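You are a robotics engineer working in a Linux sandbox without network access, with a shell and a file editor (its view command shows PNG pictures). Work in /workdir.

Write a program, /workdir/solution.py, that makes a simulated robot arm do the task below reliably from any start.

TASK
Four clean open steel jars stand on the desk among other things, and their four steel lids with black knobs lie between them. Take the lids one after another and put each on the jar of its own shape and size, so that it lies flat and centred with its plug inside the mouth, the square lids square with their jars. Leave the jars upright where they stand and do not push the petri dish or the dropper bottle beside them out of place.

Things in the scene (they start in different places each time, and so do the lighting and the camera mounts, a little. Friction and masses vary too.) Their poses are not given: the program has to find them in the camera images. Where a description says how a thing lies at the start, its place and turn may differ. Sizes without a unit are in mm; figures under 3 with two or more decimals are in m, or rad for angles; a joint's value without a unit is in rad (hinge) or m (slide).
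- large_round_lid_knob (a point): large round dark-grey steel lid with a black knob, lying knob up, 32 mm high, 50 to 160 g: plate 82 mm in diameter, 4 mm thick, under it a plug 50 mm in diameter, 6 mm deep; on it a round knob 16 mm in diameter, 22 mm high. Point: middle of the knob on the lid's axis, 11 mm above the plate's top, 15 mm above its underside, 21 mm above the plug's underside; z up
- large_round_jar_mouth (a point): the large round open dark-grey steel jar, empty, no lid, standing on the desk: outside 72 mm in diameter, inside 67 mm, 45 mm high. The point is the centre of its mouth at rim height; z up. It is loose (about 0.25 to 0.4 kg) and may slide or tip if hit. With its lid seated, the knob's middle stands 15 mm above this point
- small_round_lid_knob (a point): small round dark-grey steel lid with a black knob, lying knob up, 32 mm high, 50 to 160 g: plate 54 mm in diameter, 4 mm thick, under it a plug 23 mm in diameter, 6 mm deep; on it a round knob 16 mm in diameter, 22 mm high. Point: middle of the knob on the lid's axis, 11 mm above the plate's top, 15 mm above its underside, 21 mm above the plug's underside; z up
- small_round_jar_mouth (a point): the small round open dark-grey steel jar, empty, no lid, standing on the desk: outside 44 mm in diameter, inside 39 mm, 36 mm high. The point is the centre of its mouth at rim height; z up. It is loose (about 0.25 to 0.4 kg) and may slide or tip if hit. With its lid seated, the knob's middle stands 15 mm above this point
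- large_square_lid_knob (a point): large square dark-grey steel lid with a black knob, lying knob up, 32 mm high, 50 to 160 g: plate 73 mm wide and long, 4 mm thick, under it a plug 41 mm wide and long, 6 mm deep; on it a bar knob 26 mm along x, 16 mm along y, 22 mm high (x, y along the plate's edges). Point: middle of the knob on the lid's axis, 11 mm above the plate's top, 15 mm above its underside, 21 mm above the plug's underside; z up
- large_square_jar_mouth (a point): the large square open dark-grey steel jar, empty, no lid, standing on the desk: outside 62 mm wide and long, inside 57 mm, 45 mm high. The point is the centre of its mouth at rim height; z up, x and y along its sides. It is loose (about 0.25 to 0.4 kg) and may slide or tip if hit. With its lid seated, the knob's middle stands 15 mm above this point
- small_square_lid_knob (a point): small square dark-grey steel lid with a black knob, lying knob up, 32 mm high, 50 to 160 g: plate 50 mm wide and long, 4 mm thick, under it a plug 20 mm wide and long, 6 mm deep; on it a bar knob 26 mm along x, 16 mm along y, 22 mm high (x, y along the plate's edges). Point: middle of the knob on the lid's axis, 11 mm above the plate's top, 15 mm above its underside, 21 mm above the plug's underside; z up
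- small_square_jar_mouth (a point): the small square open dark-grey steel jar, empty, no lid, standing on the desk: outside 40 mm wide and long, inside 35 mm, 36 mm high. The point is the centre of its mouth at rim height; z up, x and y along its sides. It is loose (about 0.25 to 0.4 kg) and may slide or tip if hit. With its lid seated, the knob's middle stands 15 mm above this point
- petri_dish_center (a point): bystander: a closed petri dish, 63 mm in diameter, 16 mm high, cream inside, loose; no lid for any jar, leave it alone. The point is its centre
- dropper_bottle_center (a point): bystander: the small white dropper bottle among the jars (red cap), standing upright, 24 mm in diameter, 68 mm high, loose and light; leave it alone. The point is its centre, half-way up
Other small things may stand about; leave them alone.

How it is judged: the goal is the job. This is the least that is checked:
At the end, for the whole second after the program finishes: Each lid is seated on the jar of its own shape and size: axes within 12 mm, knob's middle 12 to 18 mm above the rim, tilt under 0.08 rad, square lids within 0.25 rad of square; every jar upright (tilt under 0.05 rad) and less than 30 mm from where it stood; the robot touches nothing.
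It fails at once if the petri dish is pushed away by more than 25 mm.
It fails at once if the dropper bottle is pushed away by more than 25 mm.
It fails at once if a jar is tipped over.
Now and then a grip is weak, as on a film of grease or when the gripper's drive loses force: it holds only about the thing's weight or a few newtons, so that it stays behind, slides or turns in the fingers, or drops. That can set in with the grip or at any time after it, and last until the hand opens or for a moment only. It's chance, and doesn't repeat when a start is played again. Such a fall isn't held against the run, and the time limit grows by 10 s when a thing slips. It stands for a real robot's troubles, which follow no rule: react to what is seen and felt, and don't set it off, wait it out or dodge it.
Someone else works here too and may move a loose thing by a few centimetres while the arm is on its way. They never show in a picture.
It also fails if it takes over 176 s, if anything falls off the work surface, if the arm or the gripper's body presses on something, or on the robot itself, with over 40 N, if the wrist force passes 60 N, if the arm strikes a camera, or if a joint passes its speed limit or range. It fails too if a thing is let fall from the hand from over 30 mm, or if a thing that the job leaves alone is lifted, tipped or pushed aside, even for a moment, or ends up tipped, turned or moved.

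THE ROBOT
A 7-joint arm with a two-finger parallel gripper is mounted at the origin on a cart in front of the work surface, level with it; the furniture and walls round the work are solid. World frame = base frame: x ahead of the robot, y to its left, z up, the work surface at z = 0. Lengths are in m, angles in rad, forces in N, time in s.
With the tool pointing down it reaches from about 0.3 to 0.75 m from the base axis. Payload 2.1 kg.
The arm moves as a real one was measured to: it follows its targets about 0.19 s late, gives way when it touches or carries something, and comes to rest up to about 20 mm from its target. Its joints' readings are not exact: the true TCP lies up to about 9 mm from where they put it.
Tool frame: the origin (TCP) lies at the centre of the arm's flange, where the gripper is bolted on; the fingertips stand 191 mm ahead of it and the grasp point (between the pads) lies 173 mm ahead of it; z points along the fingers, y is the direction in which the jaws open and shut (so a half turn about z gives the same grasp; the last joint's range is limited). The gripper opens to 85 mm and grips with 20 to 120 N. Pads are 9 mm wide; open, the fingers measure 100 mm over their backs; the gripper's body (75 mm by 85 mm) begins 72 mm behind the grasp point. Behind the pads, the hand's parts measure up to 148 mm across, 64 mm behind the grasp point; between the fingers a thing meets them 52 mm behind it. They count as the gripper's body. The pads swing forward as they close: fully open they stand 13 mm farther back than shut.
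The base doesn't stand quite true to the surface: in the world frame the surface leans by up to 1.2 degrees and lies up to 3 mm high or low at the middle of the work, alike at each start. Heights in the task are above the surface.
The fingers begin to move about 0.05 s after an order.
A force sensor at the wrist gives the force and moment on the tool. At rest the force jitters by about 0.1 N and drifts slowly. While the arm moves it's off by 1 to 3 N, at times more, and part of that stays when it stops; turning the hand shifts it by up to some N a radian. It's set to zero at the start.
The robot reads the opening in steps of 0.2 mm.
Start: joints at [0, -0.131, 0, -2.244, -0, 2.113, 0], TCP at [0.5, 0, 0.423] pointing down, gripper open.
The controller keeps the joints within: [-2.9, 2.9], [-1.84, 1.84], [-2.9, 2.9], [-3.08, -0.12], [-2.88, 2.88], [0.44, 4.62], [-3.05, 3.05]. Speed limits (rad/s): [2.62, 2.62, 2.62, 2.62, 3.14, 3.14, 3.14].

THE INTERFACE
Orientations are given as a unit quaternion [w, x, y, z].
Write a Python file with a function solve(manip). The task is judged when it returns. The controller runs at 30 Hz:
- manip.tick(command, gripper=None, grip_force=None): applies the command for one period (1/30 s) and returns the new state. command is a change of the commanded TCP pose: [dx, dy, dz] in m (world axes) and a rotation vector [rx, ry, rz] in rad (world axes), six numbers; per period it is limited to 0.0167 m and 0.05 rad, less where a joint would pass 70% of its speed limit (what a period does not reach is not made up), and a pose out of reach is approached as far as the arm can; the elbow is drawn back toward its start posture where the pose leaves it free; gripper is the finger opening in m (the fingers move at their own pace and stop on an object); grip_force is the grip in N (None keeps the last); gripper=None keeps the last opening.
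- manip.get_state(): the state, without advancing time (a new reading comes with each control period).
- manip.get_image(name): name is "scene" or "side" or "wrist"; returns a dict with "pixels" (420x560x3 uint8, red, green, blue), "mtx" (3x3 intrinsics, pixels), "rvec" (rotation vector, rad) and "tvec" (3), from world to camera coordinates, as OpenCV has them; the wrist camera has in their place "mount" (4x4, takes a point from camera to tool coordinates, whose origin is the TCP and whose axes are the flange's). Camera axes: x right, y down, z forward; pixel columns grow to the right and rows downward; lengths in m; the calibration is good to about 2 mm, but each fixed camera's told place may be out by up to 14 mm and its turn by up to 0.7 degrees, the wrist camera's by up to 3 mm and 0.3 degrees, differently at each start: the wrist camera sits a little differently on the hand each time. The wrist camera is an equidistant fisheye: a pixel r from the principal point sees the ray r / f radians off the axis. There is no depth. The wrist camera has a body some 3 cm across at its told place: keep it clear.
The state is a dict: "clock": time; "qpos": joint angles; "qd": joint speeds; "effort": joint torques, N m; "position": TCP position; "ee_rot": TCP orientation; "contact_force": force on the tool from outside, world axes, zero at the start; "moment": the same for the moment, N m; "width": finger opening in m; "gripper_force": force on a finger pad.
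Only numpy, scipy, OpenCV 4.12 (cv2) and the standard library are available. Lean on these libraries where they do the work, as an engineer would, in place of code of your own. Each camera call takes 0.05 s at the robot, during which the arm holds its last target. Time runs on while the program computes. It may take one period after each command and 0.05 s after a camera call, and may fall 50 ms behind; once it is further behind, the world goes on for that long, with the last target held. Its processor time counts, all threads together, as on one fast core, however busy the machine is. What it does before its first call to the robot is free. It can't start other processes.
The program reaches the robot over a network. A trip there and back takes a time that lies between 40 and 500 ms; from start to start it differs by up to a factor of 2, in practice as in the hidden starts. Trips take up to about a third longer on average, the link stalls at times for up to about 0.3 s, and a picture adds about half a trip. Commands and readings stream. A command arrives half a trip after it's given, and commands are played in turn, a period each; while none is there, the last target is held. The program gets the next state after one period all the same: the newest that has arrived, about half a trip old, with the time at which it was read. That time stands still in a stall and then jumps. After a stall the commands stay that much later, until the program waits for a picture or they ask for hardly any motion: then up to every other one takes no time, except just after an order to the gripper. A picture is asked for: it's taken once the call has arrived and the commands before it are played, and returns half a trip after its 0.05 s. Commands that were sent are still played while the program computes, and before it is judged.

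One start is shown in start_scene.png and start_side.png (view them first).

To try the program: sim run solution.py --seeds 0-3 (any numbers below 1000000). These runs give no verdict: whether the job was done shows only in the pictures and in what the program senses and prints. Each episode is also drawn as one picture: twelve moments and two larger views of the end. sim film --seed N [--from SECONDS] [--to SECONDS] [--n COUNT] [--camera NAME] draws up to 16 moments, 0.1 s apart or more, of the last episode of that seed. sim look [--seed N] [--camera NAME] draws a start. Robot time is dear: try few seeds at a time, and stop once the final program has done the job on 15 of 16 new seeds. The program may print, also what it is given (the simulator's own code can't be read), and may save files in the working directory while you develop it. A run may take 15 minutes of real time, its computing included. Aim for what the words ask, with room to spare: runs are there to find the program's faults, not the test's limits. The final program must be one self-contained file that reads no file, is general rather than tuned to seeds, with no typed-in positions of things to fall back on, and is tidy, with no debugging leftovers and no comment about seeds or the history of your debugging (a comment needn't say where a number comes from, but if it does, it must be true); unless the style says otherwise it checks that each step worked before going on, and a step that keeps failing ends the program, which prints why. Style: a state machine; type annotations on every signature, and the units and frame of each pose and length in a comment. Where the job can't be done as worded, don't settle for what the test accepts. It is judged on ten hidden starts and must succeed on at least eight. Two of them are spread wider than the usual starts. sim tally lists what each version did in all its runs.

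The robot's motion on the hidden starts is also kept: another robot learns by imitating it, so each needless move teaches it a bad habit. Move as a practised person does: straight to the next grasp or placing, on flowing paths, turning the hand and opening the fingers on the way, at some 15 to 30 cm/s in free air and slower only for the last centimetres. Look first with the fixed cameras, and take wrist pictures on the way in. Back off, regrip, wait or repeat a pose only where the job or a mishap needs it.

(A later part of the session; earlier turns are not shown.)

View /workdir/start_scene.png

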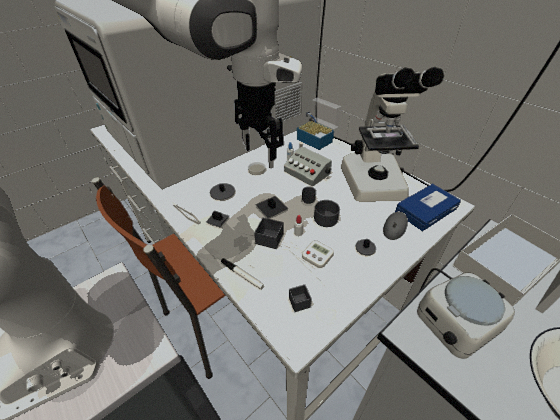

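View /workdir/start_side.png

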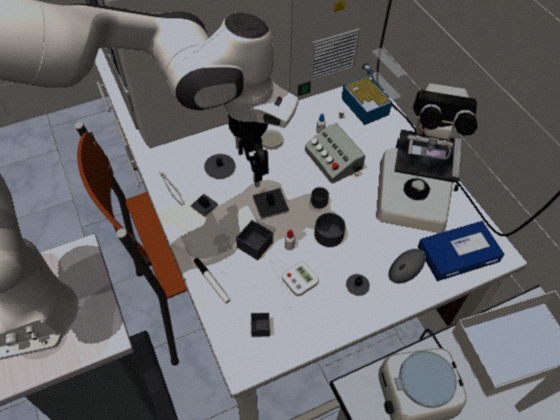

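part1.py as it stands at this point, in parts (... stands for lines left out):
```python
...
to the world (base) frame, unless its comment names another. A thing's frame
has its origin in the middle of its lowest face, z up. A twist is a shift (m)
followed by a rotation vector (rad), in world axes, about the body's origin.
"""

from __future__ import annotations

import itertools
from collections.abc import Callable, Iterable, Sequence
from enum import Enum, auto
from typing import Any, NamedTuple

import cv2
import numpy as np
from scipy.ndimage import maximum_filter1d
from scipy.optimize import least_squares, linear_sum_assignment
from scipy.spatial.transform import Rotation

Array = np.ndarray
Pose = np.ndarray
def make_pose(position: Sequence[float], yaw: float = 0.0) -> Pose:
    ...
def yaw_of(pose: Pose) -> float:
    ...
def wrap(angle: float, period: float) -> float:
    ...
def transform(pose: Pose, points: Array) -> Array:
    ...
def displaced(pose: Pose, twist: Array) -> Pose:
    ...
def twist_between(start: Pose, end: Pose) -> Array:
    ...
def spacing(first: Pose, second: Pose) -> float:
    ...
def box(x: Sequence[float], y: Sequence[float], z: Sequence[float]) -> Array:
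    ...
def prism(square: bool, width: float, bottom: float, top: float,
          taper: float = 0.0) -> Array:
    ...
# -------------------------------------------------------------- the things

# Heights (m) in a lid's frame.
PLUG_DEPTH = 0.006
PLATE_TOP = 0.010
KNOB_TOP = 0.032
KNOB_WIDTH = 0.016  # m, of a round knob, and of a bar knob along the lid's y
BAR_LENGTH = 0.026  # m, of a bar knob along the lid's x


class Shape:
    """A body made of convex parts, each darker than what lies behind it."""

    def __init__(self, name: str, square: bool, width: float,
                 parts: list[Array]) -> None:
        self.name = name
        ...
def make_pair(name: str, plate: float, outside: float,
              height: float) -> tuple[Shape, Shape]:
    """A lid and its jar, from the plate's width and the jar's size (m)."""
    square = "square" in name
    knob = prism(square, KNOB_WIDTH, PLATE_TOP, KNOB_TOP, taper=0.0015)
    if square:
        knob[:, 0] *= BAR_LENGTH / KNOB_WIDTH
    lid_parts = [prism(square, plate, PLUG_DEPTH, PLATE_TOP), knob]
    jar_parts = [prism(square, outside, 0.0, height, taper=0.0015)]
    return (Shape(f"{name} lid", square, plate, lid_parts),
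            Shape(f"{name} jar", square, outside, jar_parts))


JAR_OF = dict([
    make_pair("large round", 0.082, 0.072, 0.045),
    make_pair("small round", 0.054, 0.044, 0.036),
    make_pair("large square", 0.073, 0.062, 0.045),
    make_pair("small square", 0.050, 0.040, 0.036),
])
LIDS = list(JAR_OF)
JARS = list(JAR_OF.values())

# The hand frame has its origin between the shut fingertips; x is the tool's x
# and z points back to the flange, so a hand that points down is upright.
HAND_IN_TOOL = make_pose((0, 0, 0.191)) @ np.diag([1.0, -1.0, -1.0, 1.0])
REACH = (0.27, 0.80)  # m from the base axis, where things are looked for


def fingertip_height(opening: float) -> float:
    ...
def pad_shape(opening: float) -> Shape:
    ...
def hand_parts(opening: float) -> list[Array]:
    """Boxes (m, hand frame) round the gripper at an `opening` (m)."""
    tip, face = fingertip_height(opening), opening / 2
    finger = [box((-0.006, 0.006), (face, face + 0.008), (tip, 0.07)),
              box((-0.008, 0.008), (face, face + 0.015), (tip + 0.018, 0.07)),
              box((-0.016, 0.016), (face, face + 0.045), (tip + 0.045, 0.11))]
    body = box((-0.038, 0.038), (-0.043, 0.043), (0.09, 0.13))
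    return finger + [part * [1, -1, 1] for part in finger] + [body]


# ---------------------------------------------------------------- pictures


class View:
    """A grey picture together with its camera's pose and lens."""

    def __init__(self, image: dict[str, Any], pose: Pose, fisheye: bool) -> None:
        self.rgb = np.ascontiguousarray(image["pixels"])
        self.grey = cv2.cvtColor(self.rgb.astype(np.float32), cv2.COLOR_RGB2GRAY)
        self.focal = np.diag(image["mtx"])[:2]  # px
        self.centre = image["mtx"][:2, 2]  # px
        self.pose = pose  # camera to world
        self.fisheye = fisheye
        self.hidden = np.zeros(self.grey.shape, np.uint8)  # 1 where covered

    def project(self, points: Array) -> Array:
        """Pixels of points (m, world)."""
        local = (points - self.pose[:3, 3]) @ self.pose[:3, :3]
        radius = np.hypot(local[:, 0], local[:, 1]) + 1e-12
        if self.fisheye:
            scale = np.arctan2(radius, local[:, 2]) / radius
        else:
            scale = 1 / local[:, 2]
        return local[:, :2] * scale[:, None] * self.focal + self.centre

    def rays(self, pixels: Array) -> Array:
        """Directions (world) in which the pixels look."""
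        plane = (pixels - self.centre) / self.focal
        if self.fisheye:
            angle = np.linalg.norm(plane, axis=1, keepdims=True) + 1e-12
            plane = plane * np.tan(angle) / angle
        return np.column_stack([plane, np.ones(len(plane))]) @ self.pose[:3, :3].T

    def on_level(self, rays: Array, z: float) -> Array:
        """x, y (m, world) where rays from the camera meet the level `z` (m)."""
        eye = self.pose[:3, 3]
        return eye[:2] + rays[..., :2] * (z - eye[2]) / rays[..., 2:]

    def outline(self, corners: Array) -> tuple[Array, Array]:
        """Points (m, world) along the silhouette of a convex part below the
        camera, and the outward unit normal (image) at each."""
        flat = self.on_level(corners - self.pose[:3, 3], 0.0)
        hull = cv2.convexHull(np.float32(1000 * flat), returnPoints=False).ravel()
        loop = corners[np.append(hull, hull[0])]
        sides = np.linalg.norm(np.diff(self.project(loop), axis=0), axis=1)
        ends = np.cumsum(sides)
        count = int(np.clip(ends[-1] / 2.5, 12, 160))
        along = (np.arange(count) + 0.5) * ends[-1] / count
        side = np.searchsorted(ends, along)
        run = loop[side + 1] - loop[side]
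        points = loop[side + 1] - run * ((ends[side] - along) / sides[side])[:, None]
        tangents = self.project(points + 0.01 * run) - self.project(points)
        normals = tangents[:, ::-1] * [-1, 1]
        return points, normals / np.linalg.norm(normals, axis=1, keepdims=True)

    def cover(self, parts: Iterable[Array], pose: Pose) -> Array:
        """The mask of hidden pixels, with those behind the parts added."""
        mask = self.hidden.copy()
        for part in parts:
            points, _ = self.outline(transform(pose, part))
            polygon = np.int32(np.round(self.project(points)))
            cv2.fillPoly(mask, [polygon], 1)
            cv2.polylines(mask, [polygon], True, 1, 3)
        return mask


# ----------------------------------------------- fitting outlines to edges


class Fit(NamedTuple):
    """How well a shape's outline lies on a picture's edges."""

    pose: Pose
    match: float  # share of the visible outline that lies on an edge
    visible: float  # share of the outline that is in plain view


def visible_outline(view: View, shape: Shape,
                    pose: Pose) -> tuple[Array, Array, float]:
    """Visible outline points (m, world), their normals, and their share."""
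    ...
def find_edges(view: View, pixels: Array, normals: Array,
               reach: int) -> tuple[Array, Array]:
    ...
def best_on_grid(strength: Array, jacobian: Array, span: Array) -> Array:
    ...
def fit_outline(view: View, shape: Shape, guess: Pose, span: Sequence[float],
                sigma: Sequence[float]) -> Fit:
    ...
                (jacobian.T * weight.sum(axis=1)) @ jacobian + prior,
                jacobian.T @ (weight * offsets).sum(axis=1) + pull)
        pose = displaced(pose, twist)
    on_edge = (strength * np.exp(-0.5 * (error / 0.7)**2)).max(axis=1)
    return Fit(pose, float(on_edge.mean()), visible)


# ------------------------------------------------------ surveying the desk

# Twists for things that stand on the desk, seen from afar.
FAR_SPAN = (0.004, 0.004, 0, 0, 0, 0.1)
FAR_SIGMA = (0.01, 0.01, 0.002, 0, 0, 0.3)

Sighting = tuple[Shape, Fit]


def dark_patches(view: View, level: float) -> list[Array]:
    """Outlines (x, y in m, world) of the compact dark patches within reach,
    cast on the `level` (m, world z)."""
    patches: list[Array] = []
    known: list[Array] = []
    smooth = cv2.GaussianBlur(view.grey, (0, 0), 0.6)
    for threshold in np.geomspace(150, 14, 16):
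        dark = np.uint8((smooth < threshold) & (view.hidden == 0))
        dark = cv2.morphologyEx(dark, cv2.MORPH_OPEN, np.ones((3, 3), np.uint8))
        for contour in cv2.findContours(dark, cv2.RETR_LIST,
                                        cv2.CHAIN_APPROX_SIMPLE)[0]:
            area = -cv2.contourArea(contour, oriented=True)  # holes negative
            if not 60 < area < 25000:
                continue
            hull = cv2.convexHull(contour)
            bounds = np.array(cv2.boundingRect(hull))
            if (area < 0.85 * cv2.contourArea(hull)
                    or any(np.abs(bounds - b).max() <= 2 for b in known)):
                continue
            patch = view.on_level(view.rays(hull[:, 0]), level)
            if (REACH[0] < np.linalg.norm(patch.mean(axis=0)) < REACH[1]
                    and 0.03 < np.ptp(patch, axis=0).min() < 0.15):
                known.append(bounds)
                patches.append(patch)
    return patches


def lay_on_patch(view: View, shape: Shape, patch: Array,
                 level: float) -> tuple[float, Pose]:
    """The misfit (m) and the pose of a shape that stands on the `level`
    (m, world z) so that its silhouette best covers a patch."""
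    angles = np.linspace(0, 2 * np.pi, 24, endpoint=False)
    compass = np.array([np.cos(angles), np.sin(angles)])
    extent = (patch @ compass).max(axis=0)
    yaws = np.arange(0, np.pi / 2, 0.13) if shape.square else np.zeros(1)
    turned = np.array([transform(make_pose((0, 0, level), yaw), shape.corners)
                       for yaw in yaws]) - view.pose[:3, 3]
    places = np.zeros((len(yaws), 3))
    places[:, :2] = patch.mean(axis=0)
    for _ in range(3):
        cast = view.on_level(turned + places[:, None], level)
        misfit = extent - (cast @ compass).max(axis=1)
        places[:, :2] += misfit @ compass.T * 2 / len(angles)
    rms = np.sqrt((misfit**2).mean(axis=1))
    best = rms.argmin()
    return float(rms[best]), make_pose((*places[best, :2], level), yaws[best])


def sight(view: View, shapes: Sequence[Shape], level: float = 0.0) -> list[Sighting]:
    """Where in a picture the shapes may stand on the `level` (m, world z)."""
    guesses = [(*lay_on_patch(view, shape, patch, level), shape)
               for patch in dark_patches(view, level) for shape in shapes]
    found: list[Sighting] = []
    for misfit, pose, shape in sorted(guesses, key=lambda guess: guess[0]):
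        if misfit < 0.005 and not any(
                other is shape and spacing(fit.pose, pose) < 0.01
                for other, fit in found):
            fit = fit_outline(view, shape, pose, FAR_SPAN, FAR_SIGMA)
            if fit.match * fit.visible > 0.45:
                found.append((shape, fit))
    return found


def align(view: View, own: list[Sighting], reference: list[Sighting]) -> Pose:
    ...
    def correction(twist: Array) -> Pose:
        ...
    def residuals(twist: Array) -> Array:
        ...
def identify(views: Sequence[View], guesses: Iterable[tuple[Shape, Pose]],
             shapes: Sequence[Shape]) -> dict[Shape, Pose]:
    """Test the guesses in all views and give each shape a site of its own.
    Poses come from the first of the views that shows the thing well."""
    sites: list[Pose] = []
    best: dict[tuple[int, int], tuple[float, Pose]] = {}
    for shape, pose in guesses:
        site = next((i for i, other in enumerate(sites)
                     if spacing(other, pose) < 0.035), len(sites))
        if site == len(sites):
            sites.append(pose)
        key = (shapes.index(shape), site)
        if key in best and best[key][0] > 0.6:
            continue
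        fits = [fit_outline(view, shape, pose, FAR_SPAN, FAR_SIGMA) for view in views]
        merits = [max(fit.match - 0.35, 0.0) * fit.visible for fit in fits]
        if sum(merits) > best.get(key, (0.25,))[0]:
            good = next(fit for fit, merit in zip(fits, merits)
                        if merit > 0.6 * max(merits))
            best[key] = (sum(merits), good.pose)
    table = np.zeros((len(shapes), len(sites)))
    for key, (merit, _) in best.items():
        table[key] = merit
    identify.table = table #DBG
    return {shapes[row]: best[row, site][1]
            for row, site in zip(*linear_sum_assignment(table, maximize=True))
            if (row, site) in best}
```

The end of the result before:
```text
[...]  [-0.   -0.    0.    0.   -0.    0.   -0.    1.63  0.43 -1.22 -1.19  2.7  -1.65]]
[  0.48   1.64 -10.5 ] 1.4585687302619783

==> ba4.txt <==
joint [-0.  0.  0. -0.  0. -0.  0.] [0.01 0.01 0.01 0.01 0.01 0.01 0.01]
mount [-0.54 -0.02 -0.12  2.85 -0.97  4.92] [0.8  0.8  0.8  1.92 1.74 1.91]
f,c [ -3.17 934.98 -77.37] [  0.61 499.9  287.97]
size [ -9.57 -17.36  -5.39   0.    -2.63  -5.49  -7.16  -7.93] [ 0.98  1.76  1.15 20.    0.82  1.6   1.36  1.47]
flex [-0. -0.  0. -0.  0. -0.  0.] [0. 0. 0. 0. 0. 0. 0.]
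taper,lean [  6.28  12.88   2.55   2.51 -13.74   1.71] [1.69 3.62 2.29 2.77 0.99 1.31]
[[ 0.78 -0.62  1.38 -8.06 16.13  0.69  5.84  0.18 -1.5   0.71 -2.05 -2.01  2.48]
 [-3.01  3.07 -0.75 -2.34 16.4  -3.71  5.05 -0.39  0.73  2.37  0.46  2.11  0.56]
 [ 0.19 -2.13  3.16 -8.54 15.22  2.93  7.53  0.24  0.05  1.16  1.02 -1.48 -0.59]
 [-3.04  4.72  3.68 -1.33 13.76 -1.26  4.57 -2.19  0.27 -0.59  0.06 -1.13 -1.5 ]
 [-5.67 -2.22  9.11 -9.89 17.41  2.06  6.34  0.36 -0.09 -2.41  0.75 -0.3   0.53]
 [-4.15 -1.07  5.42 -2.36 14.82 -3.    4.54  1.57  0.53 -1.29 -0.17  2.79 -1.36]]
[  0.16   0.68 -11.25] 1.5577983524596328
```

```bash
cd /workdir; python3 - <<'E'
s=open('part1.py').read()
def rep(a,b):
    global s
    assert a in s,a
    s=s.replace(a,b)
rep("    identify.table = table #DBG\n","")
rep("from enum import Enum, auto\n","from enum import Enum, auto\nfrom functools import cached_property\n")
rep("import itertools\n","import itertools\nfrom collections import Counter\n")
rep('''BAR_LENGTH = 0.026  # m, of a bar knob along the lid's x
''','''BAR_LENGTH = 0.026  # m, of a bar knob along the lid's x
EDGE_LOSS = 0.0007  # m by which a plate looks narrower than it is
''')
rep("prism(square, plate, PLUG","prism(square, plate - EDGE_LOSS, PLUG")
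rep('''# The hand frame has''','''DESK_SLOPE = np.array([0.0, -0.012])  # dz/dx, dz/dy (world), by wrist camera


def desk_height(place: Array) -> float:
    """z (m, world) of the desk at x, y (m, world)."""
    return float(DESK_SLOPE @ place[:2])


def on_desk(place: Array, yaw: float) -> Pose:
    """The pose of a thing that stands on the desk at x, y (m, world)."""
    lean = np.array([0, 0, 0, DESK_SLOPE[1], -DESK_SLOPE[0], 0])
    return displaced(make_pose((*place[:2], desk_height(place)), yaw), lean)


# The hand frame has''')
rep('''def wrap(''','''def tilt_of(pose: Pose) -> float:
    """Angle (rad) between the body's z axis and the vertical."""
    return float(np.arccos(np.clip(pose[2, 2], -1, 1)))


def wrap(''')
rep('''        return mask

''','''        return mask

    @cached_property
    def edge_distance(self) -> Array:
        """Distance (px) to the nearest dark-to-light edge that faces each of
        eight directions, indexed by direction, row and column."""
        light = cv2.GaussianBlur(np.log(self.grey + 10), (0, 0), 1.0)
        dx, dy = (cv2.Sobel(light, cv2.CV_32F, *order) for order in ((1, 0), (0, 1)))
        edges = cv2.Canny(np.int16(100 * dx), np.int16(100 * dy), 20, 40) > 0
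        facing = np.arctan2(dy, dx) * 4 / np.pi
        return np.array([
            cv2.distanceTransform(np.uint8(~edges | (abs(wrap(facing - k, 8)) > 0.9)),
                                  cv2.DIST_L2, 3) for k in range(8)])

''')
rep('''# ------------------------------------------------------ surveying''','''def search_outline(view: View, shape: Shape, guess: Pose, span: Sequence[float],
                   sigma: Sequence[float], samples: int = 1500) -> Fit:
    """Like `fit_outline`, for a wide `span`: random twists are rated by their
    outline's distance from the edges, and the best ones are narrowed down."""
    points, normals = map(np.vstack, zip(*(view.outline(transform(guess, part))
                                           for part in shape.parts)))
    chosen = np.linspace(0, len(points) - 1, 40).astype(int)
    arms = points[chosen] - guess[:3, 3]
    facing = np.round(np.arctan2(*normals[chosen].T[::-1]) * 4 / np.pi).astype(int)
    span = np.array([1, 1, 1, 1, 1, shape.square]) * span
    random = np.random.default_rng(0)
    twists = random.uniform(-1, 1, (samples, 6)) * span
    for cap, spread in ((9.0, 0.1), (6.0, 0.05), (4.0, 0.025), (3.0, 0.0)):
        turns = Rotation.from_rotvec(twists[:, 3:]).as_matrix()
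        moved = arms @ turns.swapaxes(1, 2) + guess[:3, 3] + twists[:, None, :3]
        pixels = np.round(view.project(moved.reshape(-1, 3))).astype(int)
        pixels = np.clip(pixels, 0, np.array(view.grey.shape[::-1]) - 1)
        column, row = pixels.T.reshape(2, len(twists), -1)
        cost = np.where(view.hidden[row, column], 0.7 * cap,
                        np.minimum(view.edge_distance[facing, row, column], cap))
        elite = twists[cost.sum(axis=1).argsort()[:samples // 50]]
        twists = np.repeat(elite, 20, axis=0)
        twists = np.vstack([elite, twists + random.normal(0, spread, twists.shape) * span])
    return max((fit_outline(view, shape, displaced(guess, twist), span / 25, sigma)
                for twist in elite[:6:2]), key=Fit.merit)


# ------------------------------------------------------ surveying''')
rep('''is in plain view
''','''is in plain view

    def merit(self) -> float:
        """The evidence for this pose, beyond what stray edges give."""
        return max(self.match - 0.35, 0.0) * self.visible
''')
a=s.index("def dark_patches"); b=s.index("def align")
t=s[a:b]
for x,y in [("view: View, level: float) -> list[Array]","view: View) -> list[Array]"),("cast on the `level` (m, world z).","cast on the level z = 0."),("hull[:, 0]), level)","hull[:, 0]), 0.0)"),
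 ("patch: Array,\n                 level: float)","patch: Array)"),("stands on the `level`\n    (m, world z) so that","stands on the desk so\n    that"),
 ("    turned = np","    level = desk_height(patch.mean(axis=0))\n    turned = np"),("places[:, None], level)","places[:, None], 0.0)"),
 ("make_pose((*places[best, :2], level), yaws[best])","on_desk(places[best], yaws[best])"),
 (", level: float = 0.0)",")"),("on the `level` (m, world z).","on the desk."),("patch, level), shape","patch), shape"),("(view, level)","(view)"),
 ("            fit = fit_outline(view, shape, pose, FAR_SPAN, FAR_SIGMA)\n","            fit = fit_either_way(view, shape, pose, FAR_SPAN, FAR_SIGMA)\n")]:
    assert x in t,x
    t=t.replace(x,y)
s=s[:a]+t+s[b:]
rep('''def search_outline''','''def fit_either_way(view: View, shape: Shape, guess: Pose, span: Sequence[float],
                   sigma: Sequence[float]) -> Fit:
    """Like `fit_outline`, but a bar knob is tried along both edges of its lid."""
    fit = fit_outline(view, shape, guess, span, sigma)
    if not (shape.square and shape in LIDS):
        return fit
    turned = fit.pose @ make_pose((0, 0, 0), np.pi / 2)
    return max(fit, fit_outline(view, shape, turned, np.zeros(6), sigma), key=Fit.merit)


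def search_outline''')
rep("[max(fit.match - 0.35, 0.0) * fit.visible for fit in fits]","[fit.merit() for fit in fits]")
rep("(0.25,)","(0.4,)")
rep("FAR_SIGMA = (0.01, 0.01, 0.002,","FAR_SIGMA = (0.01, 0.01, 0.001,")
s+='''

def find_red_caps(views: Sequence[View]) -> list[Array]:
    """x, y (m, world) where two views agree on red at the bottle cap's height."""
    seen = []
    for view in views:
        red, green, blue = cv2.split(view.rgb.astype(np.float32))
        mask = np.uint8(red > 1.4 * np.maximum(green, blue) + 8)
        _, _, stats, centres = cv2.connectedComponentsWithStats(mask)
        spots = centres[1:][stats[1:, cv2.CC_STAT_AREA] >= 6]
        seen.append(view.on_level(view.rays(spots), 0.057))
    return [(a + b) / 2 for first, second in itertools.combinations(seen, 2)
            for a in first for b in second if np.linalg.norm(a - b) < 0.008]


# ------------------------------------------------------------------ the arm

PERIOD = 1 / 30  # s
START_JOINTS = np.array([0, -0.131, 0, -2.244, 0, 2.113, 0])  # rad
# Modified Denavit-Hartenberg parameters: a (m), d (m), alpha (quarter turns).
LINKS = [(0, 0.333, 0), (0, 0, -1), (0, 0.316, 1), (0.0825, 0, 1),
         (-0.0825, 0.384, -1), (0, 0, 1), (0.088, 0.107, 1)]
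LINK_POSES = [displaced(make_pose((a, 0, 0)), np.array([0, 0, 0, k * np.pi / 2, 0, 0]))
              @ make_pose((0, 0, d)) for a, d, k in LINKS]  # each in the last
# True less read joint angles (rad), fitted to wrist pictures from many poses.
JOINT_OFFSETS = np.array([-3.7, 1.5, 2.4, -6.2, 16.2, -0.7, 6.6]) / 1000

# How the arm follows its target, fitted to recorded moves: springs and dampers
# at the joints and at the TCP (world axes) work against friction and a load.
JOINT_SPRING = np.diag([37.7, 32.0, 58.8, 27.4, 48.0, 47.7, 17.4])  # N m/rad
JOINT_DAMPER = np.diag([3.46, 7.08, 4.25, 4.5, 2.7, 1.24, 0.8])  # N m s/rad
TCP_SPRING = np.diag(np.repeat([690.0, 20.1], 3))  # N/m, N m/rad
TCP_DAMPER = np.diag(np.repeat([9.9, 1.72], 3))  # N s/m, N m s/rad
JOINT_FRICTION = np.array([1.04, 1.25, 0.96, 1.31, 1.12, 1.26, 0.82])  # N m
JOINT_LOAD = np.array([0.46, -0.09, -0.7, 0.28, 0.25, 0.5, -0.05])  # N m
TCP_LOAD = 5.4  # N, downward
ELBOW_RETURN = 0.027  # share of joint 3's angle drawn back per period

CRUISE_SPEED = 0.27  # m/s
TURN_SPEED = 1.0  # rad/s
RAMP_TIME = 0.55  # s to reach cruising speed
GRIP_FORCE = 50.0  # N
OPENING = 0.040  # m between the fingers when they pass over a knob


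def kinematics(joints: Array) -> tuple[Pose, Array]:
    """The TCP's pose and its Jacobian (twist per rad) at joint angles (rad)."""
    frames = np.array(list(itertools.accumulate(
        (link @ make_pose((0, 0, 0), angle) for link, angle in zip(LINK_POSES, joints)),
        np.matmul)))
    axes, origins = frames[:, :3, 2], frames[:, :3, 3]
    return frames[-1], np.hstack([np.cross(axes, origins[-1] - origins), axes]).T


def hand_pose(joints: Array) -> Pose:
    """The hand's true pose, given joint readings (rad)."""
    return kinematics(joints + JOINT_OFFSETS)[0] @ HAND_IN_TOOL


class Stroke(NamedTuple):
    """A smooth move from rest to rest. Strokes that overlap make a curve."""

    twist: Array
    start: float  # s
    duration: float  # s

    def done(self, time: float) -> Array:
        """The part of the twist made by `time` (s)."""
        ramp = min(RAMP_TIME, self.duration / 2)

        def covered(t: float) -> float:
            u = np.clip(t / ramp, 0, 1)
            return ramp * (u**3 - u**4 / 2) + max(t - ramp, 0)

        t, braking = time - self.start, self.duration - ramp
        return self.twist * (covered(t) - covered(t - braking)) / braking


def vertical(rise: float, start: float, duration: float) -> Stroke:
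    """A stroke of `rise` (m) along the world's z."""
    return Stroke(np.array([0, 0, rise, 0, 0, 0]), start, duration)


def stroke_time(twist: Array) -> float:
    """How long (s) a twist takes in free air."""
    cruise = max(np.linalg.norm(twist[:3]) / CRUISE_SPEED,
                 np.linalg.norm(twist[3:]) / TURN_SPEED)
    if cruise > RAMP_TIME:
        return cruise + RAMP_TIME
    return max(2 * np.sqrt(cruise * RAMP_TIME), 0.3)


class Arm:
    """Moves the hand accurately in spite of joint friction and network delay.

    Readings come too late to steer by, so the feedback loop is closed round a
    model of the arm, which is reset to the readings whenever the arm stands.
    """

    def __init__(self, manip: Any) -> None:
        self.manip = manip
        self.opening = OPENING  # m, ordered
        self.payload = 0.0  # N
        self.target_joints = START_JOINTS.copy()  # rad, the controller's
        self.target = kinematics(START_JOINTS)[0]  # commanded TCP pose
        self.resync()

    def resync(self) -> None:
        """Go on from the newest reading, without a jump in the command."""
        self.state = self.manip.get_state()
        self.joints = np.array(self.state["qpos"])  # rad, modelled
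        self.speeds = np.zeros(7)  # rad/s, modelled
        self.goal = hand_pose(self.joints)  # where the hand is meant to be
        self.trim = twist_between(self.goal, self.target @ HAND_IN_TOOL)

    def hand(self) -> Pose:
        """The hand's pose at the newest reading."""
        return hand_pose(self.state["qpos"])

    def step(self, goal: Pose) -> None:
        """Steer the hand toward `goal` for one period."""
        error = twist_between(hand_pose(self.joints), self.goal)
        self.goal = goal
        aim = displaced(goal, self.trim + 1.6 * error) @ np.linalg.inv(HAND_IN_TOOL)
        if self.command(twist_between(self.target, aim)):
            self.trim += 0.6 * error

    def hold(self, periods: int = 1) -> None:
        """Keep the target where it is."""
        for _ in range(periods):
            self.command(np.zeros(6))

    def command(self, twist: Array) -> bool:
        """Move the TCP's target by a twist; False if speed limits cut it."""
        reached, jacobian = kinematics(self.target_joints)
        inverse = np.linalg.pinv(jacobian, rcond=0.01)
        excess = max(np.linalg.norm(twist[:3]) / 0.016, np.linalg.norm(twist[3:]) / 0.049,
                     np.abs(inverse @ twist).max() / 0.055, 1.0)
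        twist = twist / excess
        self.target = displaced(self.target, twist)
        elbow = (np.eye(7) - inverse @ jacobian)[2] * self.target_joints[2]
        self.target_joints += (inverse @ twist_between(reached, self.target)
                               - ELBOW_RETURN * elbow)
        self.advance_model()
        self.state = self.manip.tick(twist, gripper=self.opening, grip_force=GRIP_FORCE)

    def advance_model(self) -> None:
        """One implicit step of the model; Gauss-Seidel finds what sticks."""
        jacobian = kinematics(self.joints)[1]
        spring = JOINT_SPRING + jacobian.T @ TCP_SPRING @ jacobian
        drag = JOINT_DAMPER + jacobian.T @ TCP_DAMPER @ jacobian + PERIOD * spring
        torque = (spring @ (self.target_joints - self.joints) + JOINT_LOAD
                  - (TCP_LOAD + self.payload) * jacobian[2])
        speeds = self.speeds
        for _, (j, friction) in itertools.product(range(12), enumerate(JOINT_FRICTION)):
            drive = torque[j] - drag[j] @ speeds + drag[j, j] * speeds[j]
            speeds[j] = (drive - min(max(drive, -friction), friction)) / drag[j, j]
        self.joints += PERIOD * speeds

    def play(self, strokes: Sequence[Stroke],
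             abort: Callable[[], bool] | None = None) -> bool:
        """Make the strokes; brake and return False once `abort` holds."""
        origin = self.goal
        end = max(stroke.start + stroke.duration for stroke in strokes)
        for time in np.arange(PERIOD, end + PERIOD, PERIOD):
            previous = self.goal
            self.step(displaced(origin, sum(stroke.done(time) for stroke in strokes)))
            if abort is not None and abort():
                pace = twist_between(previous, self.goal)
                pace[2] = max(pace[2], 0.0)
                for share in np.linspace(0.9, 0.0, 10):
                    self.step(displaced(self.goal, share * pace))
                return False
        return True

    def travel(self, goal: Pose, abort: Callable[[], bool] | None = None) -> bool:
        """Go to a raised hand pose: up out of the clutter, curving into a line."""
        twist = twist_between(self.goal, goal)
        lift = vertical(max(twist[2], 0.0), 0.0, 0.75)
        across = twist - lift.twist
        start = 0.35 if twist[2] > 0.02 else 0.0
        return self.play([lift, Stroke(across, start, stroke_time(across))], abort)

    def descend(self, goal: Pose, abort: Callable[[], bool]) -> bool:
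        """Go down to a hand pose, lining up first and slowing at the end."""
        twist = twist_between(self.goal, goal)
        last = np.append(-0.015 * goal[:3, 2], np.zeros(3))
        across = (twist - last) * [1, 1, 0, 1, 1, 1]
        lining_up = max(stroke_time(across), 0.5)
        return self.play([Stroke(across, 0.0, lining_up),
                          vertical(twist[2] - last[2], lining_up - 0.5, 0.8),
                          Stroke(last, lining_up - 0.1, 0.75)], abort)

    def wait_for(self, condition: Callable[[], bool], timeout: float = 2.0) -> bool:
        """Stand until the readings meet a condition, at most `timeout` (s)."""
        for _ in range(round(timeout / PERIOD)):
            if condition():
                return True
            self.hold()
        return False

    def has_arrived(self) -> bool:
        """Whether the readings show the hand standing near its goal."""
        speed = kinematics(self.state["qpos"])[1][:3] @ self.state["qd"]
        return bool(np.linalg.norm(speed) < 0.004
                    and np.linalg.norm((self.hand() - self.goal)[:3, 3]) < 0.025)


# -------------------------------------------------------------- the cameras

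# Twists for a thing on the desk, seen from close by.
NEAR_SPAN = (0.006, 0.006, 0, 0, 0, 0.08)
NEAR_SIGMA = (0.01, 0.01, 0.0002, 0, 0, 0.3)
MOVED_SPAN = (0.065, 0.065, 0, 0, 0, 0.27)
# Twists for a lid that may lie at any height and tilt.
LOOSE_SPAN = (0.06, 0.06, 0.025, 0.5, 0.5, 0.27)
LOOSE_SIGMA = (0.01, 0.01, 0.005, 0.1, 0.1, 0.3)
SURE_MATCH = 0.72  # no need to search further
FAIR_MATCH = 0.58  # accepted if a search finds nothing better


class Cameras:
    """Takes pictures, corrects the cameras' told poses and finds the things."""

    def __init__(self, manip: Any, arm: Arm) -> None:
        self.manip = manip
        self.arm = arm
        self.mount: Pose | None = None  # wrist camera to hand frame
        self.corrections: dict[str, Pose] = {}  # fixed cameras, world to world

    def wrist(self) -> View:
        """A wrist picture from a standing arm. The first one also calibrates
        the camera's mount on the finger pads."""
        image = self.manip.get_image("wrist")
        self.arm.resync()
        opening, hand = self.arm.state["width"], self.arm.hand()
        if self.mount is None:
            self.mount = np.linalg.inv(HAND_IN_TOOL) @ image["mount"]
            pads = fit_outline(View(image, self.mount, True), pad_shape(opening),
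                               np.eye(4), (0.006, 0.005, 0, 0, 0, 0),
                               (0.002, 0.002, 0.0015, 0, 0, 0))
            if pads.match > FAIR_MATCH:
                self.mount = np.linalg.inv(pads.pose) @ self.mount
        view = View(image, hand @ self.mount, True)
        view.hidden = view.cover(hand_parts(opening), hand)
        return view

    def fixed(self, name: str) -> View:
        """A picture from a fixed camera."""
        image = self.manip.get_image(name)
        world_in_camera = displaced(np.eye(4), np.append(image["tvec"], image["rvec"]))
        correction = self.corrections.get(name, np.eye(4))
        return View(image, correction @ np.linalg.inv(world_in_camera), False)

    def survey(self, shapes: Sequence[Shape],
               taken: Sequence[Pose]) -> tuple[dict[Shape, Pose], list[Array]]:
        """Poses of those shapes that are found on the desk, away from the
        `taken` places, and x, y (m, world) of the bottle's sightings."""
        fixed = {name: self.fixed(name) for name in ("side", "scene")}
        views = [self.wrist(), *fixed.values()]
        reference = sight(views[0], shapes)
        guesses = [(shape, fit.pose) for shape, fit in reference]
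        for name, view in fixed.items():
            own, correction = sight(view, shapes), np.eye(4)
            if name not in self.corrections:
                correction = self.corrections[name] = align(view, own, reference)
                view.pose = correction @ view.pose
            for shape, fit in own:
                place = (correction @ fit.pose)[:3, 3]
                place = view.on_level(place - view.pose[:3, 3], desk_height(place))
                guesses.append((shape, on_desk(place, yaw_of(fit.pose))))
        free = [(shape, pose) for shape, pose in guesses
                if all(spacing(pose, other) > 0.04 for other in taken)]
        found = {shape: on_desk(pose[:3, 3], yaw_of(pose))
                 for shape, pose in identify(views, free, shapes).items()}
        return found, find_red_caps(views)


def search_any_turn(view: View, shape: Shape, guess: Pose, span: Sequence[float],
                    sigma: Sequence[float], samples: int = 1500) -> Fit:
    """Like `search_outline`, for a thing that may have been turned at will."""
    period = np.pi if shape in LIDS else np.pi / 2
    turns = np.arange(0, period, np.pi / 6) if shape.square else [0.0]
    return max((search_outline(view, shape, guess @ make_pose((0, 0, 0), turn),
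                               span, sigma, samples) for turn in turns), key=Fit.merit)


def locate(view: View, shape: Shape, guess: Pose) -> Pose | None:
    """A thing's pose in a close wrist picture: where it is expected, else
    moved on the desk, else (a lid) lying on something. None if not found."""
    standing = on_desk(guess[:3, 3], yaw_of(guess))
    fit = fit_either_way(view, shape, standing, NEAR_SPAN, NEAR_SIGMA)
    if fit.match < SURE_MATCH:
        moved = search_any_turn(view, shape, standing, MOVED_SPAN, NEAR_SIGMA)
        fit = max(fit, moved, key=Fit.merit)
    if fit.match < SURE_MATCH and shape in LIDS:
        raised = standing @ make_pose((0, 0, LOOSE_SPAN[2]))
        loose = max(fit_outline(view, shape, guess, NEAR_SPAN, LOOSE_SIGMA),
                    search_any_turn(view, shape, raised, LOOSE_SPAN, LOOSE_SIGMA, 8000),
                    key=Fit.merit)
        if loose.match > fit.match + 0.1:
            fit = loose
    return fit.pose if fit.match > FAIR_MATCH and fit.visible > 0.25 else None


def locate_in_hand(view: View, lid: Shape, guess: Pose) -> Pose:
    """The pose of a held lid, which may have slid or turned in the fingers."""
    fit = fit_outline(view, lid, guess, (0.002, 0.002, 0, 0, 0, 0.04),
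                      (0.002, 0.002, 0.0002, 0, 0, 0.05))
    if fit.match < FAIR_MATCH:
        slipped = search_outline(view, lid, guess, (0.012, 0.012, 0.015, 0.4, 0.4, 0.2),
                                 LOOSE_SIGMA, 3000)
        if slipped.match > fit.match + 0.15:
            return slipped.pose
    return fit.pose


# ------------------------------------------------------ choosing hand poses

GRIP_HEIGHT = PLATE_TOP + 0.005  # m, lid frame: where the fingertips go
HOVER_HEIGHT = 0.090  # m above the desk: empty fingertips clear everything
CARRY_HEIGHT = HOVER_HEIGHT + GRIP_HEIGHT  # m above the desk, fingertips
MAX_YAW = 1.5  # rad either way, world
# Fixed furniture (microscope, cabinet) begins just beyond this x, y (m, world).
CELL_LIMIT = np.array([0.785, 0.345])
# What sticks out round the hand: x, y (m, hand frame) and radius (m) of the
# camera, the wrist's handle and the two knuckles.
OVERHANGS = np.array([(-0.085, 0.023, 0.03), (0.055, -0.055, 0.035),
                      (0, 0.048, 0.022), (0, -0.048, 0.022)])

Obstacle = tuple[Array, float]  # x, y (m, world) and radius (m)


def hand_yaws(shape: Shape, pose: Pose) -> Array:
    """Hand yaws (rad, world) that are square with a thing, if that matters."""
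    if not shape.square:
        return np.linspace(-MAX_YAW, MAX_YAW, 31)
    yaws = wrap(yaw_of(pose), np.pi / 2) + np.array([-1, 0, 1]) * np.pi / 2
    return yaws[np.abs(yaws) <= MAX_YAW]


def crowding(place: Array, yaw: float, obstacles: Sequence[Obstacle]) -> float:
    """How far (m) a hand lowered at `place` (m, world) with this `yaw` (rad)
    intrudes on the room to be kept round furniture and obstacles."""
    turn = make_pose((0, 0, 0), yaw)[:2, :2]
    reach = place[:2] + OVERHANGS[:, :2] @ turn.T + OVERHANGS[:, 2:]
    fingers = place[:2] + np.outer([-0.035, 0.035], turn[:, 1])
    gap = min((np.linalg.norm(fingers - centre, axis=1).min() - radius
               for centre, radius in obstacles), default=np.inf)
    return max((reach - CELL_LIMIT).max() + 0.01, 0.0) + max(0.035 - gap, 0.0)


def clear_of_furniture(hand: Pose) -> Pose:
    """The hand pose, leaning away from the cabinet if it is close to it."""
    reach = hand[1, 3] + (OVERHANGS[:, :2] @ hand[1, :2] + OVERHANGS[:, 2]).max()
    lean = np.clip((reach - CELL_LIMIT[1]) / 0.12, 0.0, 0.2)
    return displaced(hand, np.array([0, 0, 0, lean, 0, 0]))


def above(pose: Pose, height: float, yaw: float) -> Pose:
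    """A hand pose over a thing, `height` (m) above the desk."""
    return clear_of_furniture(on_desk(pose[:3, 3], yaw) @ make_pose((0, 0, height)))


def turned_toward(shape: Shape, pose: Pose, yaw: float) -> Pose:
    """The thing's pose turned, as its symmetry allows, closest to `yaw` (rad)."""
    turn = yaw - yaw_of(pose)
    return pose @ make_pose((0, 0, 0), turn - shape.square * wrap(turn, np.pi / 2))


def squeezed(lid: Shape, pose: Pose) -> Pose:
    """A lid's pose (hand frame) once the pads have centred and righted it."""
    yaw = yaw_of(pose)
    upright = make_pose((pose[0, 3], 0, pose[2, 3]),
                        yaw - lid.square * wrap(yaw, np.pi / 2))
    return displaced(upright, np.array([0, 0, 0, 0, np.arcsin(pose[0, 2]), 0]))


# -------------------------------------------------------- the state machine

LID_WEIGHT = 1.0  # N, about
PRESS_DEPTH = 0.003  # m by which the hand aims below the seat
BUMP_FORCE = 12.0  # N, upward, that ends a descent
MAX_TRIES = 6  # of any one step with one lid


class Step(Enum):
    SURVEY = auto()
    CHOOSE = auto()
    APPROACH = auto()
    GRASP = auto()
    CARRY = auto()
    SEAT = auto()
    RELEASE = auto()
    WITHDRAW = auto()
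    DONE = auto()


class Job:
    """One method for each step; each checks its result and names the next."""

    def __init__(self, manip: Any) -> None:
        self.arm = Arm(manip)
        self.cameras = Cameras(manip, self.arm)
        self.home = self.arm.hand()
        self.poses: dict[Shape, Pose] = {}  # where each thing was last seen
        self.bottle: list[Array] = []  # x, y (m, world) of its sightings
        self.remaining = list(LIDS)
        self.lid = LIDS[0]  # the one being dealt with
        self.held: Pose | None = None  # that lid in the hand frame
        self.grasp_yaw = self.seat_yaw = 0.0  # rad, world, of the hand
        self.tries: Counter[Step] = Counter()

    @property
    def jar(self) -> Shape:
        """The jar for the lid being dealt with."""
        return JAR_OF[self.lid]

    def run(self) -> None:
        """Take steps until the job is done or one of them keeps failing."""
        actions = {Step.SURVEY: self.survey, Step.CHOOSE: self.choose,
                   Step.APPROACH: self.approach, Step.GRASP: self.grasp,
                   Step.CARRY: self.carry, Step.SEAT: self.seat,
                   Step.RELEASE: self.release, Step.WITHDRAW: self.withdraw}
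        step = Step.SURVEY
        while step is not Step.DONE:
            self.tries[step] += 1
            if self.tries[step] > MAX_TRIES:
                names = ", ".join(lid.name for lid in self.remaining)
                self.report(f"giving up after {MAX_TRIES} tries at {step.name}; "
                            f"not seated: {names}")
                return
            step = actions[step]()

    def report(self, message: str) -> None:
        """Print a message with the robot's time."""
        print(f"{self.arm.state['clock']:6.1f} s  {message}")

    def survey(self) -> Step:
        """Find the things with all cameras; from elsewhere if that failed."""
        if self.tries[Step.SURVEY] > 1:
            side = (-1) ** self.tries[Step.SURVEY]
            self.arm.travel(self.home @ make_pose((0.04, -0.12 * side, 0)))
            self.arm.hold(4)
        lids = [lid for lid in self.remaining if self.held is None or lid is not self.lid]
        shapes = lids + [JAR_OF[lid] for lid in self.remaining]
        closed = [self.poses[JAR_OF[lid]] for lid in LIDS if lid not in self.remaining]
        found, bottle = self.cameras.survey(shapes, closed)
        self.poses.update(found)
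        self.bottle = bottle or self.bottle
        for shape in shapes:
            if shape not in found:
                self.report(f"the survey does not show the {shape.name}")
        return Step.CHOOSE if self.held is None else Step.CARRY

    def choose(self) -> Step:
        """Take the lid that starts the shortest round of those left."""
        ready = [lid for lid in self.remaining
                 if lid in self.poses and JAR_OF[lid] in self.poses]
        if not ready:
            return Step.SURVEY if self.remaining else Step.WITHDRAW

        def empty_travel(order: Sequence[Shape]) -> float:
            starts = [self.arm.goal] + [self.poses[JAR_OF[lid]] for lid in order]
            return sum(spacing(start, self.poses[lid]) for start, lid in zip(starts, order))

        self.lid = min(itertools.permutations(ready), key=empty_travel)[0]
        return Step.APPROACH

    def plan_yaws(self) -> None:
        """Pick the hand's yaws at lid and jar: roomy, with little turning, and
        across a bar knob if possible."""
        def cost(shape: Shape, yaws: Array) -> Array:
            place = self.poses[shape][:3, 3]
            obstacles = [(centre, 0.012) for centre in self.bottle] + [
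                (self.poses[jar][:2, 3], lid.radius) for lid, jar in JAR_OF.items()
                if jar is not shape and jar in self.poses]
            return (150 * np.array([crowding(place, yaw, obstacles) for yaw in yaws])
                    + 0.6 * (yaws - np.arctan2(place[1], place[0]))**2)

        lid_pose = self.poses[self.lid]
        grasps = hand_yaws(self.lid, lid_pose)
        seats = hand_yaws(self.jar, self.poses[self.jar])
        grasp_cost = (cost(self.lid, grasps) + np.abs(grasps - yaw_of(self.arm.goal))
                      + 3.0 * self.lid.square * np.sin(grasps - yaw_of(lid_pose))**2)
        total = grasp_cost[:, None] + np.abs(grasps[:, None] - seats) + cost(self.jar, seats)
        row, column = np.unravel_index(total.argmin(), total.shape)
        self.grasp_yaw, self.seat_yaw = grasps[row], seats[column]

    def approach(self) -> Step:
        """Go over the lid and measure it with the wrist camera."""
        self.plan_yaws()
        self.arm.travel(above(self.poses[self.lid], HOVER_HEIGHT, self.grasp_yaw))
        self.arm.hold(4)
        pose = locate(self.cameras.wrist(), self.lid, self.poses[self.lid])
        if pose is None:
            self.report(f"the {self.lid.name} is not under the hand")
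            return Step.SURVEY
        moved = spacing(pose, self.poses[self.lid]) > 0.01
        self.poses[self.lid] = pose
        if moved:
            self.report(f"the {self.lid.name} lies elsewhere now")
            self.plan_yaws()
        return Step.GRASP

    def grasp(self) -> Step:
        """Go down round the knob, close, and check the width that is held."""
        arm, pose = self.arm, self.poses[self.lid]
        grip = turned_toward(self.lid, pose, self.grasp_yaw) @ make_pose((0, 0, GRIP_HEIGHT))
        if not arm.descend(clear_of_furniture(grip), self.bump_guard()):
            self.report(f"the fingers met something over the {self.lid.name}")
            return Step.APPROACH
        arm.opening = 0.0
        arm.wait_for(lambda: self.is_empty() or self.is_gripping())
        if self.is_empty() or arm.state["width"] > BAR_LENGTH + 0.004:
            self.report(f"the fingers missed the knob of the {self.lid.name}")
            self.let_go()
            return Step.APPROACH
        arm.resync()
        self.held = squeezed(self.lid, np.linalg.inv(arm.hand()) @ pose)
        arm.payload = LID_WEIGHT
        return Step.CARRY

    def carry(self) -> Step:
        """Bring the lid over its jar and measure both in one wrist picture."""
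        arm = self.arm
        if not arm.travel(above(self.poses[self.jar], CARRY_HEIGHT, self.seat_yaw),
                          self.has_slipped):
            return self.lose_lid()
        arm.hold(4)
        view = self.cameras.wrist()
        if self.has_slipped():
            return self.lose_lid()
        lid_pose = locate_in_hand(view, self.lid, arm.hand() @ self.held)
        self.held = np.linalg.inv(arm.hand()) @ lid_pose
        view.hidden = view.cover(self.lid.parts, lid_pose)
        pose = locate(view, self.jar, self.poses[self.jar])
        if pose is None:
            self.report(f"the {self.jar.name} is not under the hand")
            return Step.SURVEY
        self.poses[self.jar] = pose
        return Step.SEAT

    def seat(self) -> Step:
        """Lower the lid into the mouth and check that it stops at the rim."""
        arm, bumped = self.arm, self.bump_guard()
        seat = turned_toward(self.jar, self.seat_pose(), yaw_of(arm.hand() @ self.held))
        hand = seat @ make_pose((0, 0, -PRESS_DEPTH)) @ np.linalg.inv(self.held)
        arm.descend(clear_of_furniture(hand), lambda: self.has_slipped() or bumped())
        arm.wait_for(lambda: self.has_slipped() or arm.has_arrived())
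        if self.has_slipped():
            return self.lose_lid()
        pose = arm.hand() @ self.held
        if pose[2, 3] - seat[2, 3] > 0.004 or spacing(pose, seat) > 0.004:
            self.report(f"the {self.lid.name} did not go into the mouth")
            return Step.CARRY
        return Step.RELEASE

    def release(self) -> Step:
        """Let go, and check in a wrist picture how the lid lies."""
        arm = self.arm
        self.let_go()
        arm.play([vertical(PRESS_DEPTH, 0.0, 0.2)])
        arm.hold(3)
        fit = fit_outline(self.cameras.wrist(), self.lid, self.poses[self.lid],
                          (0.003, 0.003, 0.002, 0, 0, 0.04), LOOSE_SIGMA)
        self.poses[self.lid] = fit.pose
        if fit.match < FAIR_MATCH or not self.is_seated():
            self.report(f"the {self.lid.name} does not look seated")
            return Step.APPROACH
        return self.finish_lid()

    def withdraw(self) -> Step:
        """Lift the hand clear of the last lid."""
        self.arm.play([vertical(0.06, 0.0, 0.7)])
        self.arm.hold(4)
        self.report("all four jars are closed")
        return Step.DONE

    def finish_lid(self) -> Step:
        """Tick off the lid."""
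        self.report(f"the {self.lid.name} is seated")
        self.remaining.remove(self.lid)
        self.tries.clear()
        return Step.CHOOSE

    def lose_lid(self) -> Step:
        """Go back for a lid that has left the fingers."""
        self.report(f"the {self.lid.name} slipped out of the fingers")
        self.let_go()
        return Step.APPROACH

    def let_go(self) -> None:
        """Open the fingers with the next command."""
        self.arm.opening, self.arm.payload, self.held = OPENING, 0.0, None

    def seat_pose(self) -> Pose:
        """The pose of the lid when it lies on its jar."""
        return self.poses[self.jar] @ make_pose((0, 0, self.jar.height - PLUG_DEPTH))

    def is_seated(self) -> bool:
        """Whether the lid was last seen flat, centred and square on its jar."""
        error = np.linalg.inv(self.seat_pose()) @ self.poses[self.lid]  # seat frame
        return bool(np.linalg.norm(error[:2, 3]) < 0.005 and abs(error[2, 3]) < 0.004
                    and tilt_of(error) < 0.07
                    and self.lid.square * abs(wrap(yaw_of(error), np.pi / 2)) < 0.1)

    def is_empty(self) -> bool:
        """Whether the fingers have closed further than any knob allows."""
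        return self.arm.state["width"] < KNOB_WIDTH - 0.006

    def is_gripping(self) -> bool:
        """Whether the fingers press on something of a knob's size."""
        state = self.arm.state
        return state["width"] < BAR_LENGTH + 0.004 and state["gripper_force"] > 10.0

    def has_slipped(self) -> bool:
        """Whether the lid has left the fingers; until then, note where it is."""
        if self.is_empty():
            return True
        self.poses[self.lid] = self.arm.hand() @ self.held
        return False

    def bump_guard(self) -> Callable[[], bool]:
        """A test for whether something now pushes up on the hand."""
        rest = self.arm.state["contact_force"][2]
        return lambda: self.arm.state["contact_force"][2] - rest > BUMP_FORCE


def solve(manip: Any) -> None:
    """Put each of the four lids on its jar."""
    Job(manip).run()
'''
open('solution.py','w').write(s)
E
cat > devtail.py <<'E'

import pickle,time as _t
np.set_printoptions(precision=1,suppress=True,linewidth=200)
class Proxy:
    def __init__(s,m): s.m=m; s.log=[]; s.pics=[]; s.job=None; s.calls=[]; s.step=''
    def tick(s,c,**k):
        st=s.m.tick(c,**k); a=s.job.arm; s.log.append((np.array(c),k,st,a.goal.copy(),a.joints.copy(),a.target_joints.copy(),s.step)); return st
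    def get_state(s): return s.m.get_state()
    def get_image(s,n):
        im=s.m.get_image(n); s.pics.append((n,im,s.m.get_state(),s.step,len(s.log))); return im
def solve(manip):
    global locate,locate_in_hand
    p=Proxy(manip); j=p.job=Job(p)
    def w(f):
        def g(v,sh,guess):
            t=_t.process_time(); r=f(v,sh,guess); t=_t.process_time()-t
            p.calls.append((f.__name__,len(p.pics)-1,v.pose,v.hidden.copy(),sh.name,guess,r))
            if r is not None:
                q=r.pose if isinstance(r,Fit) else r
                m=fit_outline(v,sh,q,np.zeros(6),np.zeros(6)); print('     %5.1f %s %s d'%(j.arm.state['clock'],f.__name__,sh.name),twist_between(guess,q)*1e3,'m %.2f v %.2f t %.2f'%(m.match,m.visible,t))
            return r
        return g
    locate=w(locate); locate_in_hand=w(locate_in_hand)
    def st(n):
        f=getattr(j,n)
        def g():
            p.step=n; f0=j.arm.state['contact_force'][2]; lp=j.poses.get(j.lid); r=f(); a=j.arm; s=a.state
            if n=='grasp': print('     %5.1f grasp lid in hand'%s['clock'],(np.linalg.inv(a.hand())@lp)[:3,3]*1e3,'w %.1f F %.0f yaw %.2f at'%(s['width']*1e3,s['gripper_force'],j.grasp_yaw),lp[:2,3]*1e3)
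            if n in('seat','release'):
                e=np.linalg.inv(j.seat_pose())@j.poses[j.lid]; print('     %5.1f %s err'%(s['clock'],n),(j.poses[j.lid]-j.seat_pose())[:3,3]*1e3,'tilt %.3f yaw %.3f fz %.1f'%(tilt_of(e),j.lid.square*wrap(yaw_of(e),np.pi/2),s['contact_force'][2]-f0),j.seat_pose()[:2,3]*1e3)
            if n=='release': p.calls.append((n,len(p.pics)-1,a.hand()@j.cameras.mount,None,j.lid.name,j.poses[j.jar],j.poses[j.lid]))
            return r
        setattr(j,n,g)
    for n in 'survey approach grasp carry seat release withdraw'.split(): st(n)
    try: j.run()
    finally:
        p.step='end'
        for n in('side','scene','wrist'): p.get_image(n)
        fn='data/r_%d.pkl'%_t.time_ns(); print(fn)
        pickle.dump(dict(log=p.log,pics=p.pics,calls=[c[:-1]+(getattr(c[-1],'pose',c[-1]),) for c in p.calls],poses={k.name:v for k,v in j.poses.items()},corr=j.cameras.corrections,mount=j.cameras.mount),open(fn,'wb'))
E
cat > dev.sh <<'E'
cat solution.py devtail.py > dev.py; sim run dev.py --seeds $1
E
cat > t3.py <<'E'
from solution import *
np.set_printoptions(precision=1,suppress=True,linewidth=200)
class M:
    def get_state(s): return dict(qpos=START_JOINTS+[0,.0026,0,-.0009,0,-.0004,0])
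    def tick(s,c,**k): s.n+=1; (s.n%3 or print(c*1e3,twist_between(a.goal,hand_pose(a.joints))*1e3,a.goal[:3,3]*1e3)); return s.get_state()
    n=0
a=Arm(M()); a.travel(make_pose((.6,-.2,.09),-.8)); a.hold(4); a.descend(make_pose((.603,-.198,.015),-.78),None); a.hold(9)
E
python3 t3.py
```

```text
[ 0.3 -0.7 -0.4 -0.  -0.2 -2.7] [-0.5  0.5 -0.3  0.1  1.6  2.1] [496.6   2.1 225.8]
[  1.7  -2.1  -1.4  -0.6  -2.5 -11.4] [-2.4  1.2  0.   1.3  4.5 10.5] [498.5  -1.7 223.2]
[  2.7  -4.   -2.5  -1.    0.1 -17. ] [-3.9  2.3  0.2  3.1  3.4 18.4] [503.1 -10.7 217.2]
[  3.7  -5.7  -4.   -0.9   0.4 -23.1] [-5.6  3.3  0.8  4.4  1.8 22.8] [510.4 -25.1 207.6]
[  3.8  -6.8  -4.8  -0.4  -0.2 -27.2] [-6.4  4.   1.5  4.8  0.9 26.1] [520.  -43.8 195. ]
[  3.7  -6.9  -4.8   0.5  -0.6 -27.2] [-6.8  3.9  1.8  3.3  0.6 27.3] [530.5 -64.3 181.2]
[  3.6  -6.9  -4.7   1.5  -0.9 -27.1] [-7.1  3.4  2.1  0.   1.  28.4] [541.1 -84.9 167.3]
[  3.5  -6.9  -4.7   1.6  -0.9 -27.3] [-7.5  3.1  2.2 -2.6  1.6 29.5] [ 551.7 -105.6  153.5]
[  3.5  -6.9  -4.7  -0.3  -0.6 -26.5] [-7.7  3.3  2.4 -2.5  1.8 29.5] [ 562.2 -126.2  139.6]
[  3.5  -6.9  -4.7  -0.3  -0.6 -26.5] [-7.9  3.6  2.6 -2.3  2.1 29.4] [ 572.8 -146.8  125.7]
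[  3.1  -6.1  -4.1  -0.3  -0.6 -23.3] [-7.7  3.6  2.4 -2.   2.5 27.6] [ 582.8 -166.5  112.5]
[  1.9  -4.4  -2.9  -0.3  -0.6 -16.3] [-6.9  3.1  1.8 -1.6  3.  23.4] [ 591.  -182.5  101.8]
[ 0.8 -2.5 -1.5 -0.3 -0.4 -8.6] [-5.7  2.4  0.8 -1.3  3.4 18.1] [ 596.5 -193.2   94.6]
[-0.1 -0.8 -0.3 -0.1 -0.2 -2.1] [-4.4  1.5 -0.1 -1.2  3.6 12.9] [ 599.3 -198.6   90.9]
[-0.4  0.2  0.2  0.3  0.   1.3] [-3.4  0.7 -0.8 -1.8  3.6  9.5] [ 600. -200.   90.]
[0. 0. 0. 0. 0. 0.] [-3.1  0.3 -1.  -2.1  3.5  7.9] [ 600. -200.   90.]
[-0.7  0.9  0.5  0.5  0.3  3.8] [-3.   0.  -1.1 -2.2  3.4  7.1] [ 600. -200.   90.]
[ 0.3 -0.1 -1.4 -0.4 -0.7  1.9] [-3.3  0.3 -0.4 -1.9  4.3  5.6] [ 600.3 -199.8   88.1]
[ 0.5  0.1 -3.3 -0.1 -0.   5.1] [-3.4  0.4  0.4 -2.   4.3  0.9] [ 601.3 -199.1   81.6]
[ 0.3  0.1 -4.9  0.1 -0.   5.1] [-3.4  0.6  1.2 -2.3  4.4 -4.3] [ 602.4 -198.4   69.7]
[-0.1  0.1 -5.1  0.4 -0.1  1.9] [-3.1  0.5  1.5 -3.   4.8 -6.7] [ 603. -198.   55.]
[-0.2  0.1 -4.1  0.5 -0.1 -0.1] [-2.8  0.2  1.2 -3.9  5.  -6.7] [ 603.  -198.    41.3]
[-0.   0.  -2.7  0.2 -0.  -0.1] [-2.8  0.1  0.6 -4.2  5.1 -6.5] [ 603.  -198.    30.9]
[ 0.  -0.  -1.5 -0.   0.  -0. ] [-2.8  0.1  0.1 -4.2  5.1 -6.5] [ 603.  -198.    24.4]
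[ 0.  -0.  -1.2 -0.2  0.1  0. ] [-2.9  0.2 -0.1 -3.9  4.9 -6.6] [ 603.  -198.    20.2]
[ 0.1 -0.  -0.8 -0.2  0.1  0. ] [-3.   0.3 -0.2 -3.6  4.8 -6.6] [ 603.  -198.    17.1]
[ 0.  -0.  -0.3 -0.2  0.1  0. ] [-3.   0.4 -0.5 -3.1  4.6 -6.7] [ 603.  -198.    15.4]
[ 0.  -0.   0.1 -0.3  0.1  0.1] [-3.   0.5 -0.6 -2.6  4.4 -6.8] [ 603. -198.   15.]
[0. 0. 0. 0. 0. 0.] [-2.9  0.6 -0.7 -1.9  4.1 -7. ] [ 603. -198.   15.]
[0. 0. 0. 0. 0. 0.] [-2.9  0.7 -0.7 -1.1  3.9 -7.1] [ 603. -198.   15.]
[0. 0. 0. 0. 0. 0.] [-2.8  0.9 -0.7 -0.3  3.6 -7.3] [ 603. -198.   15.]
```

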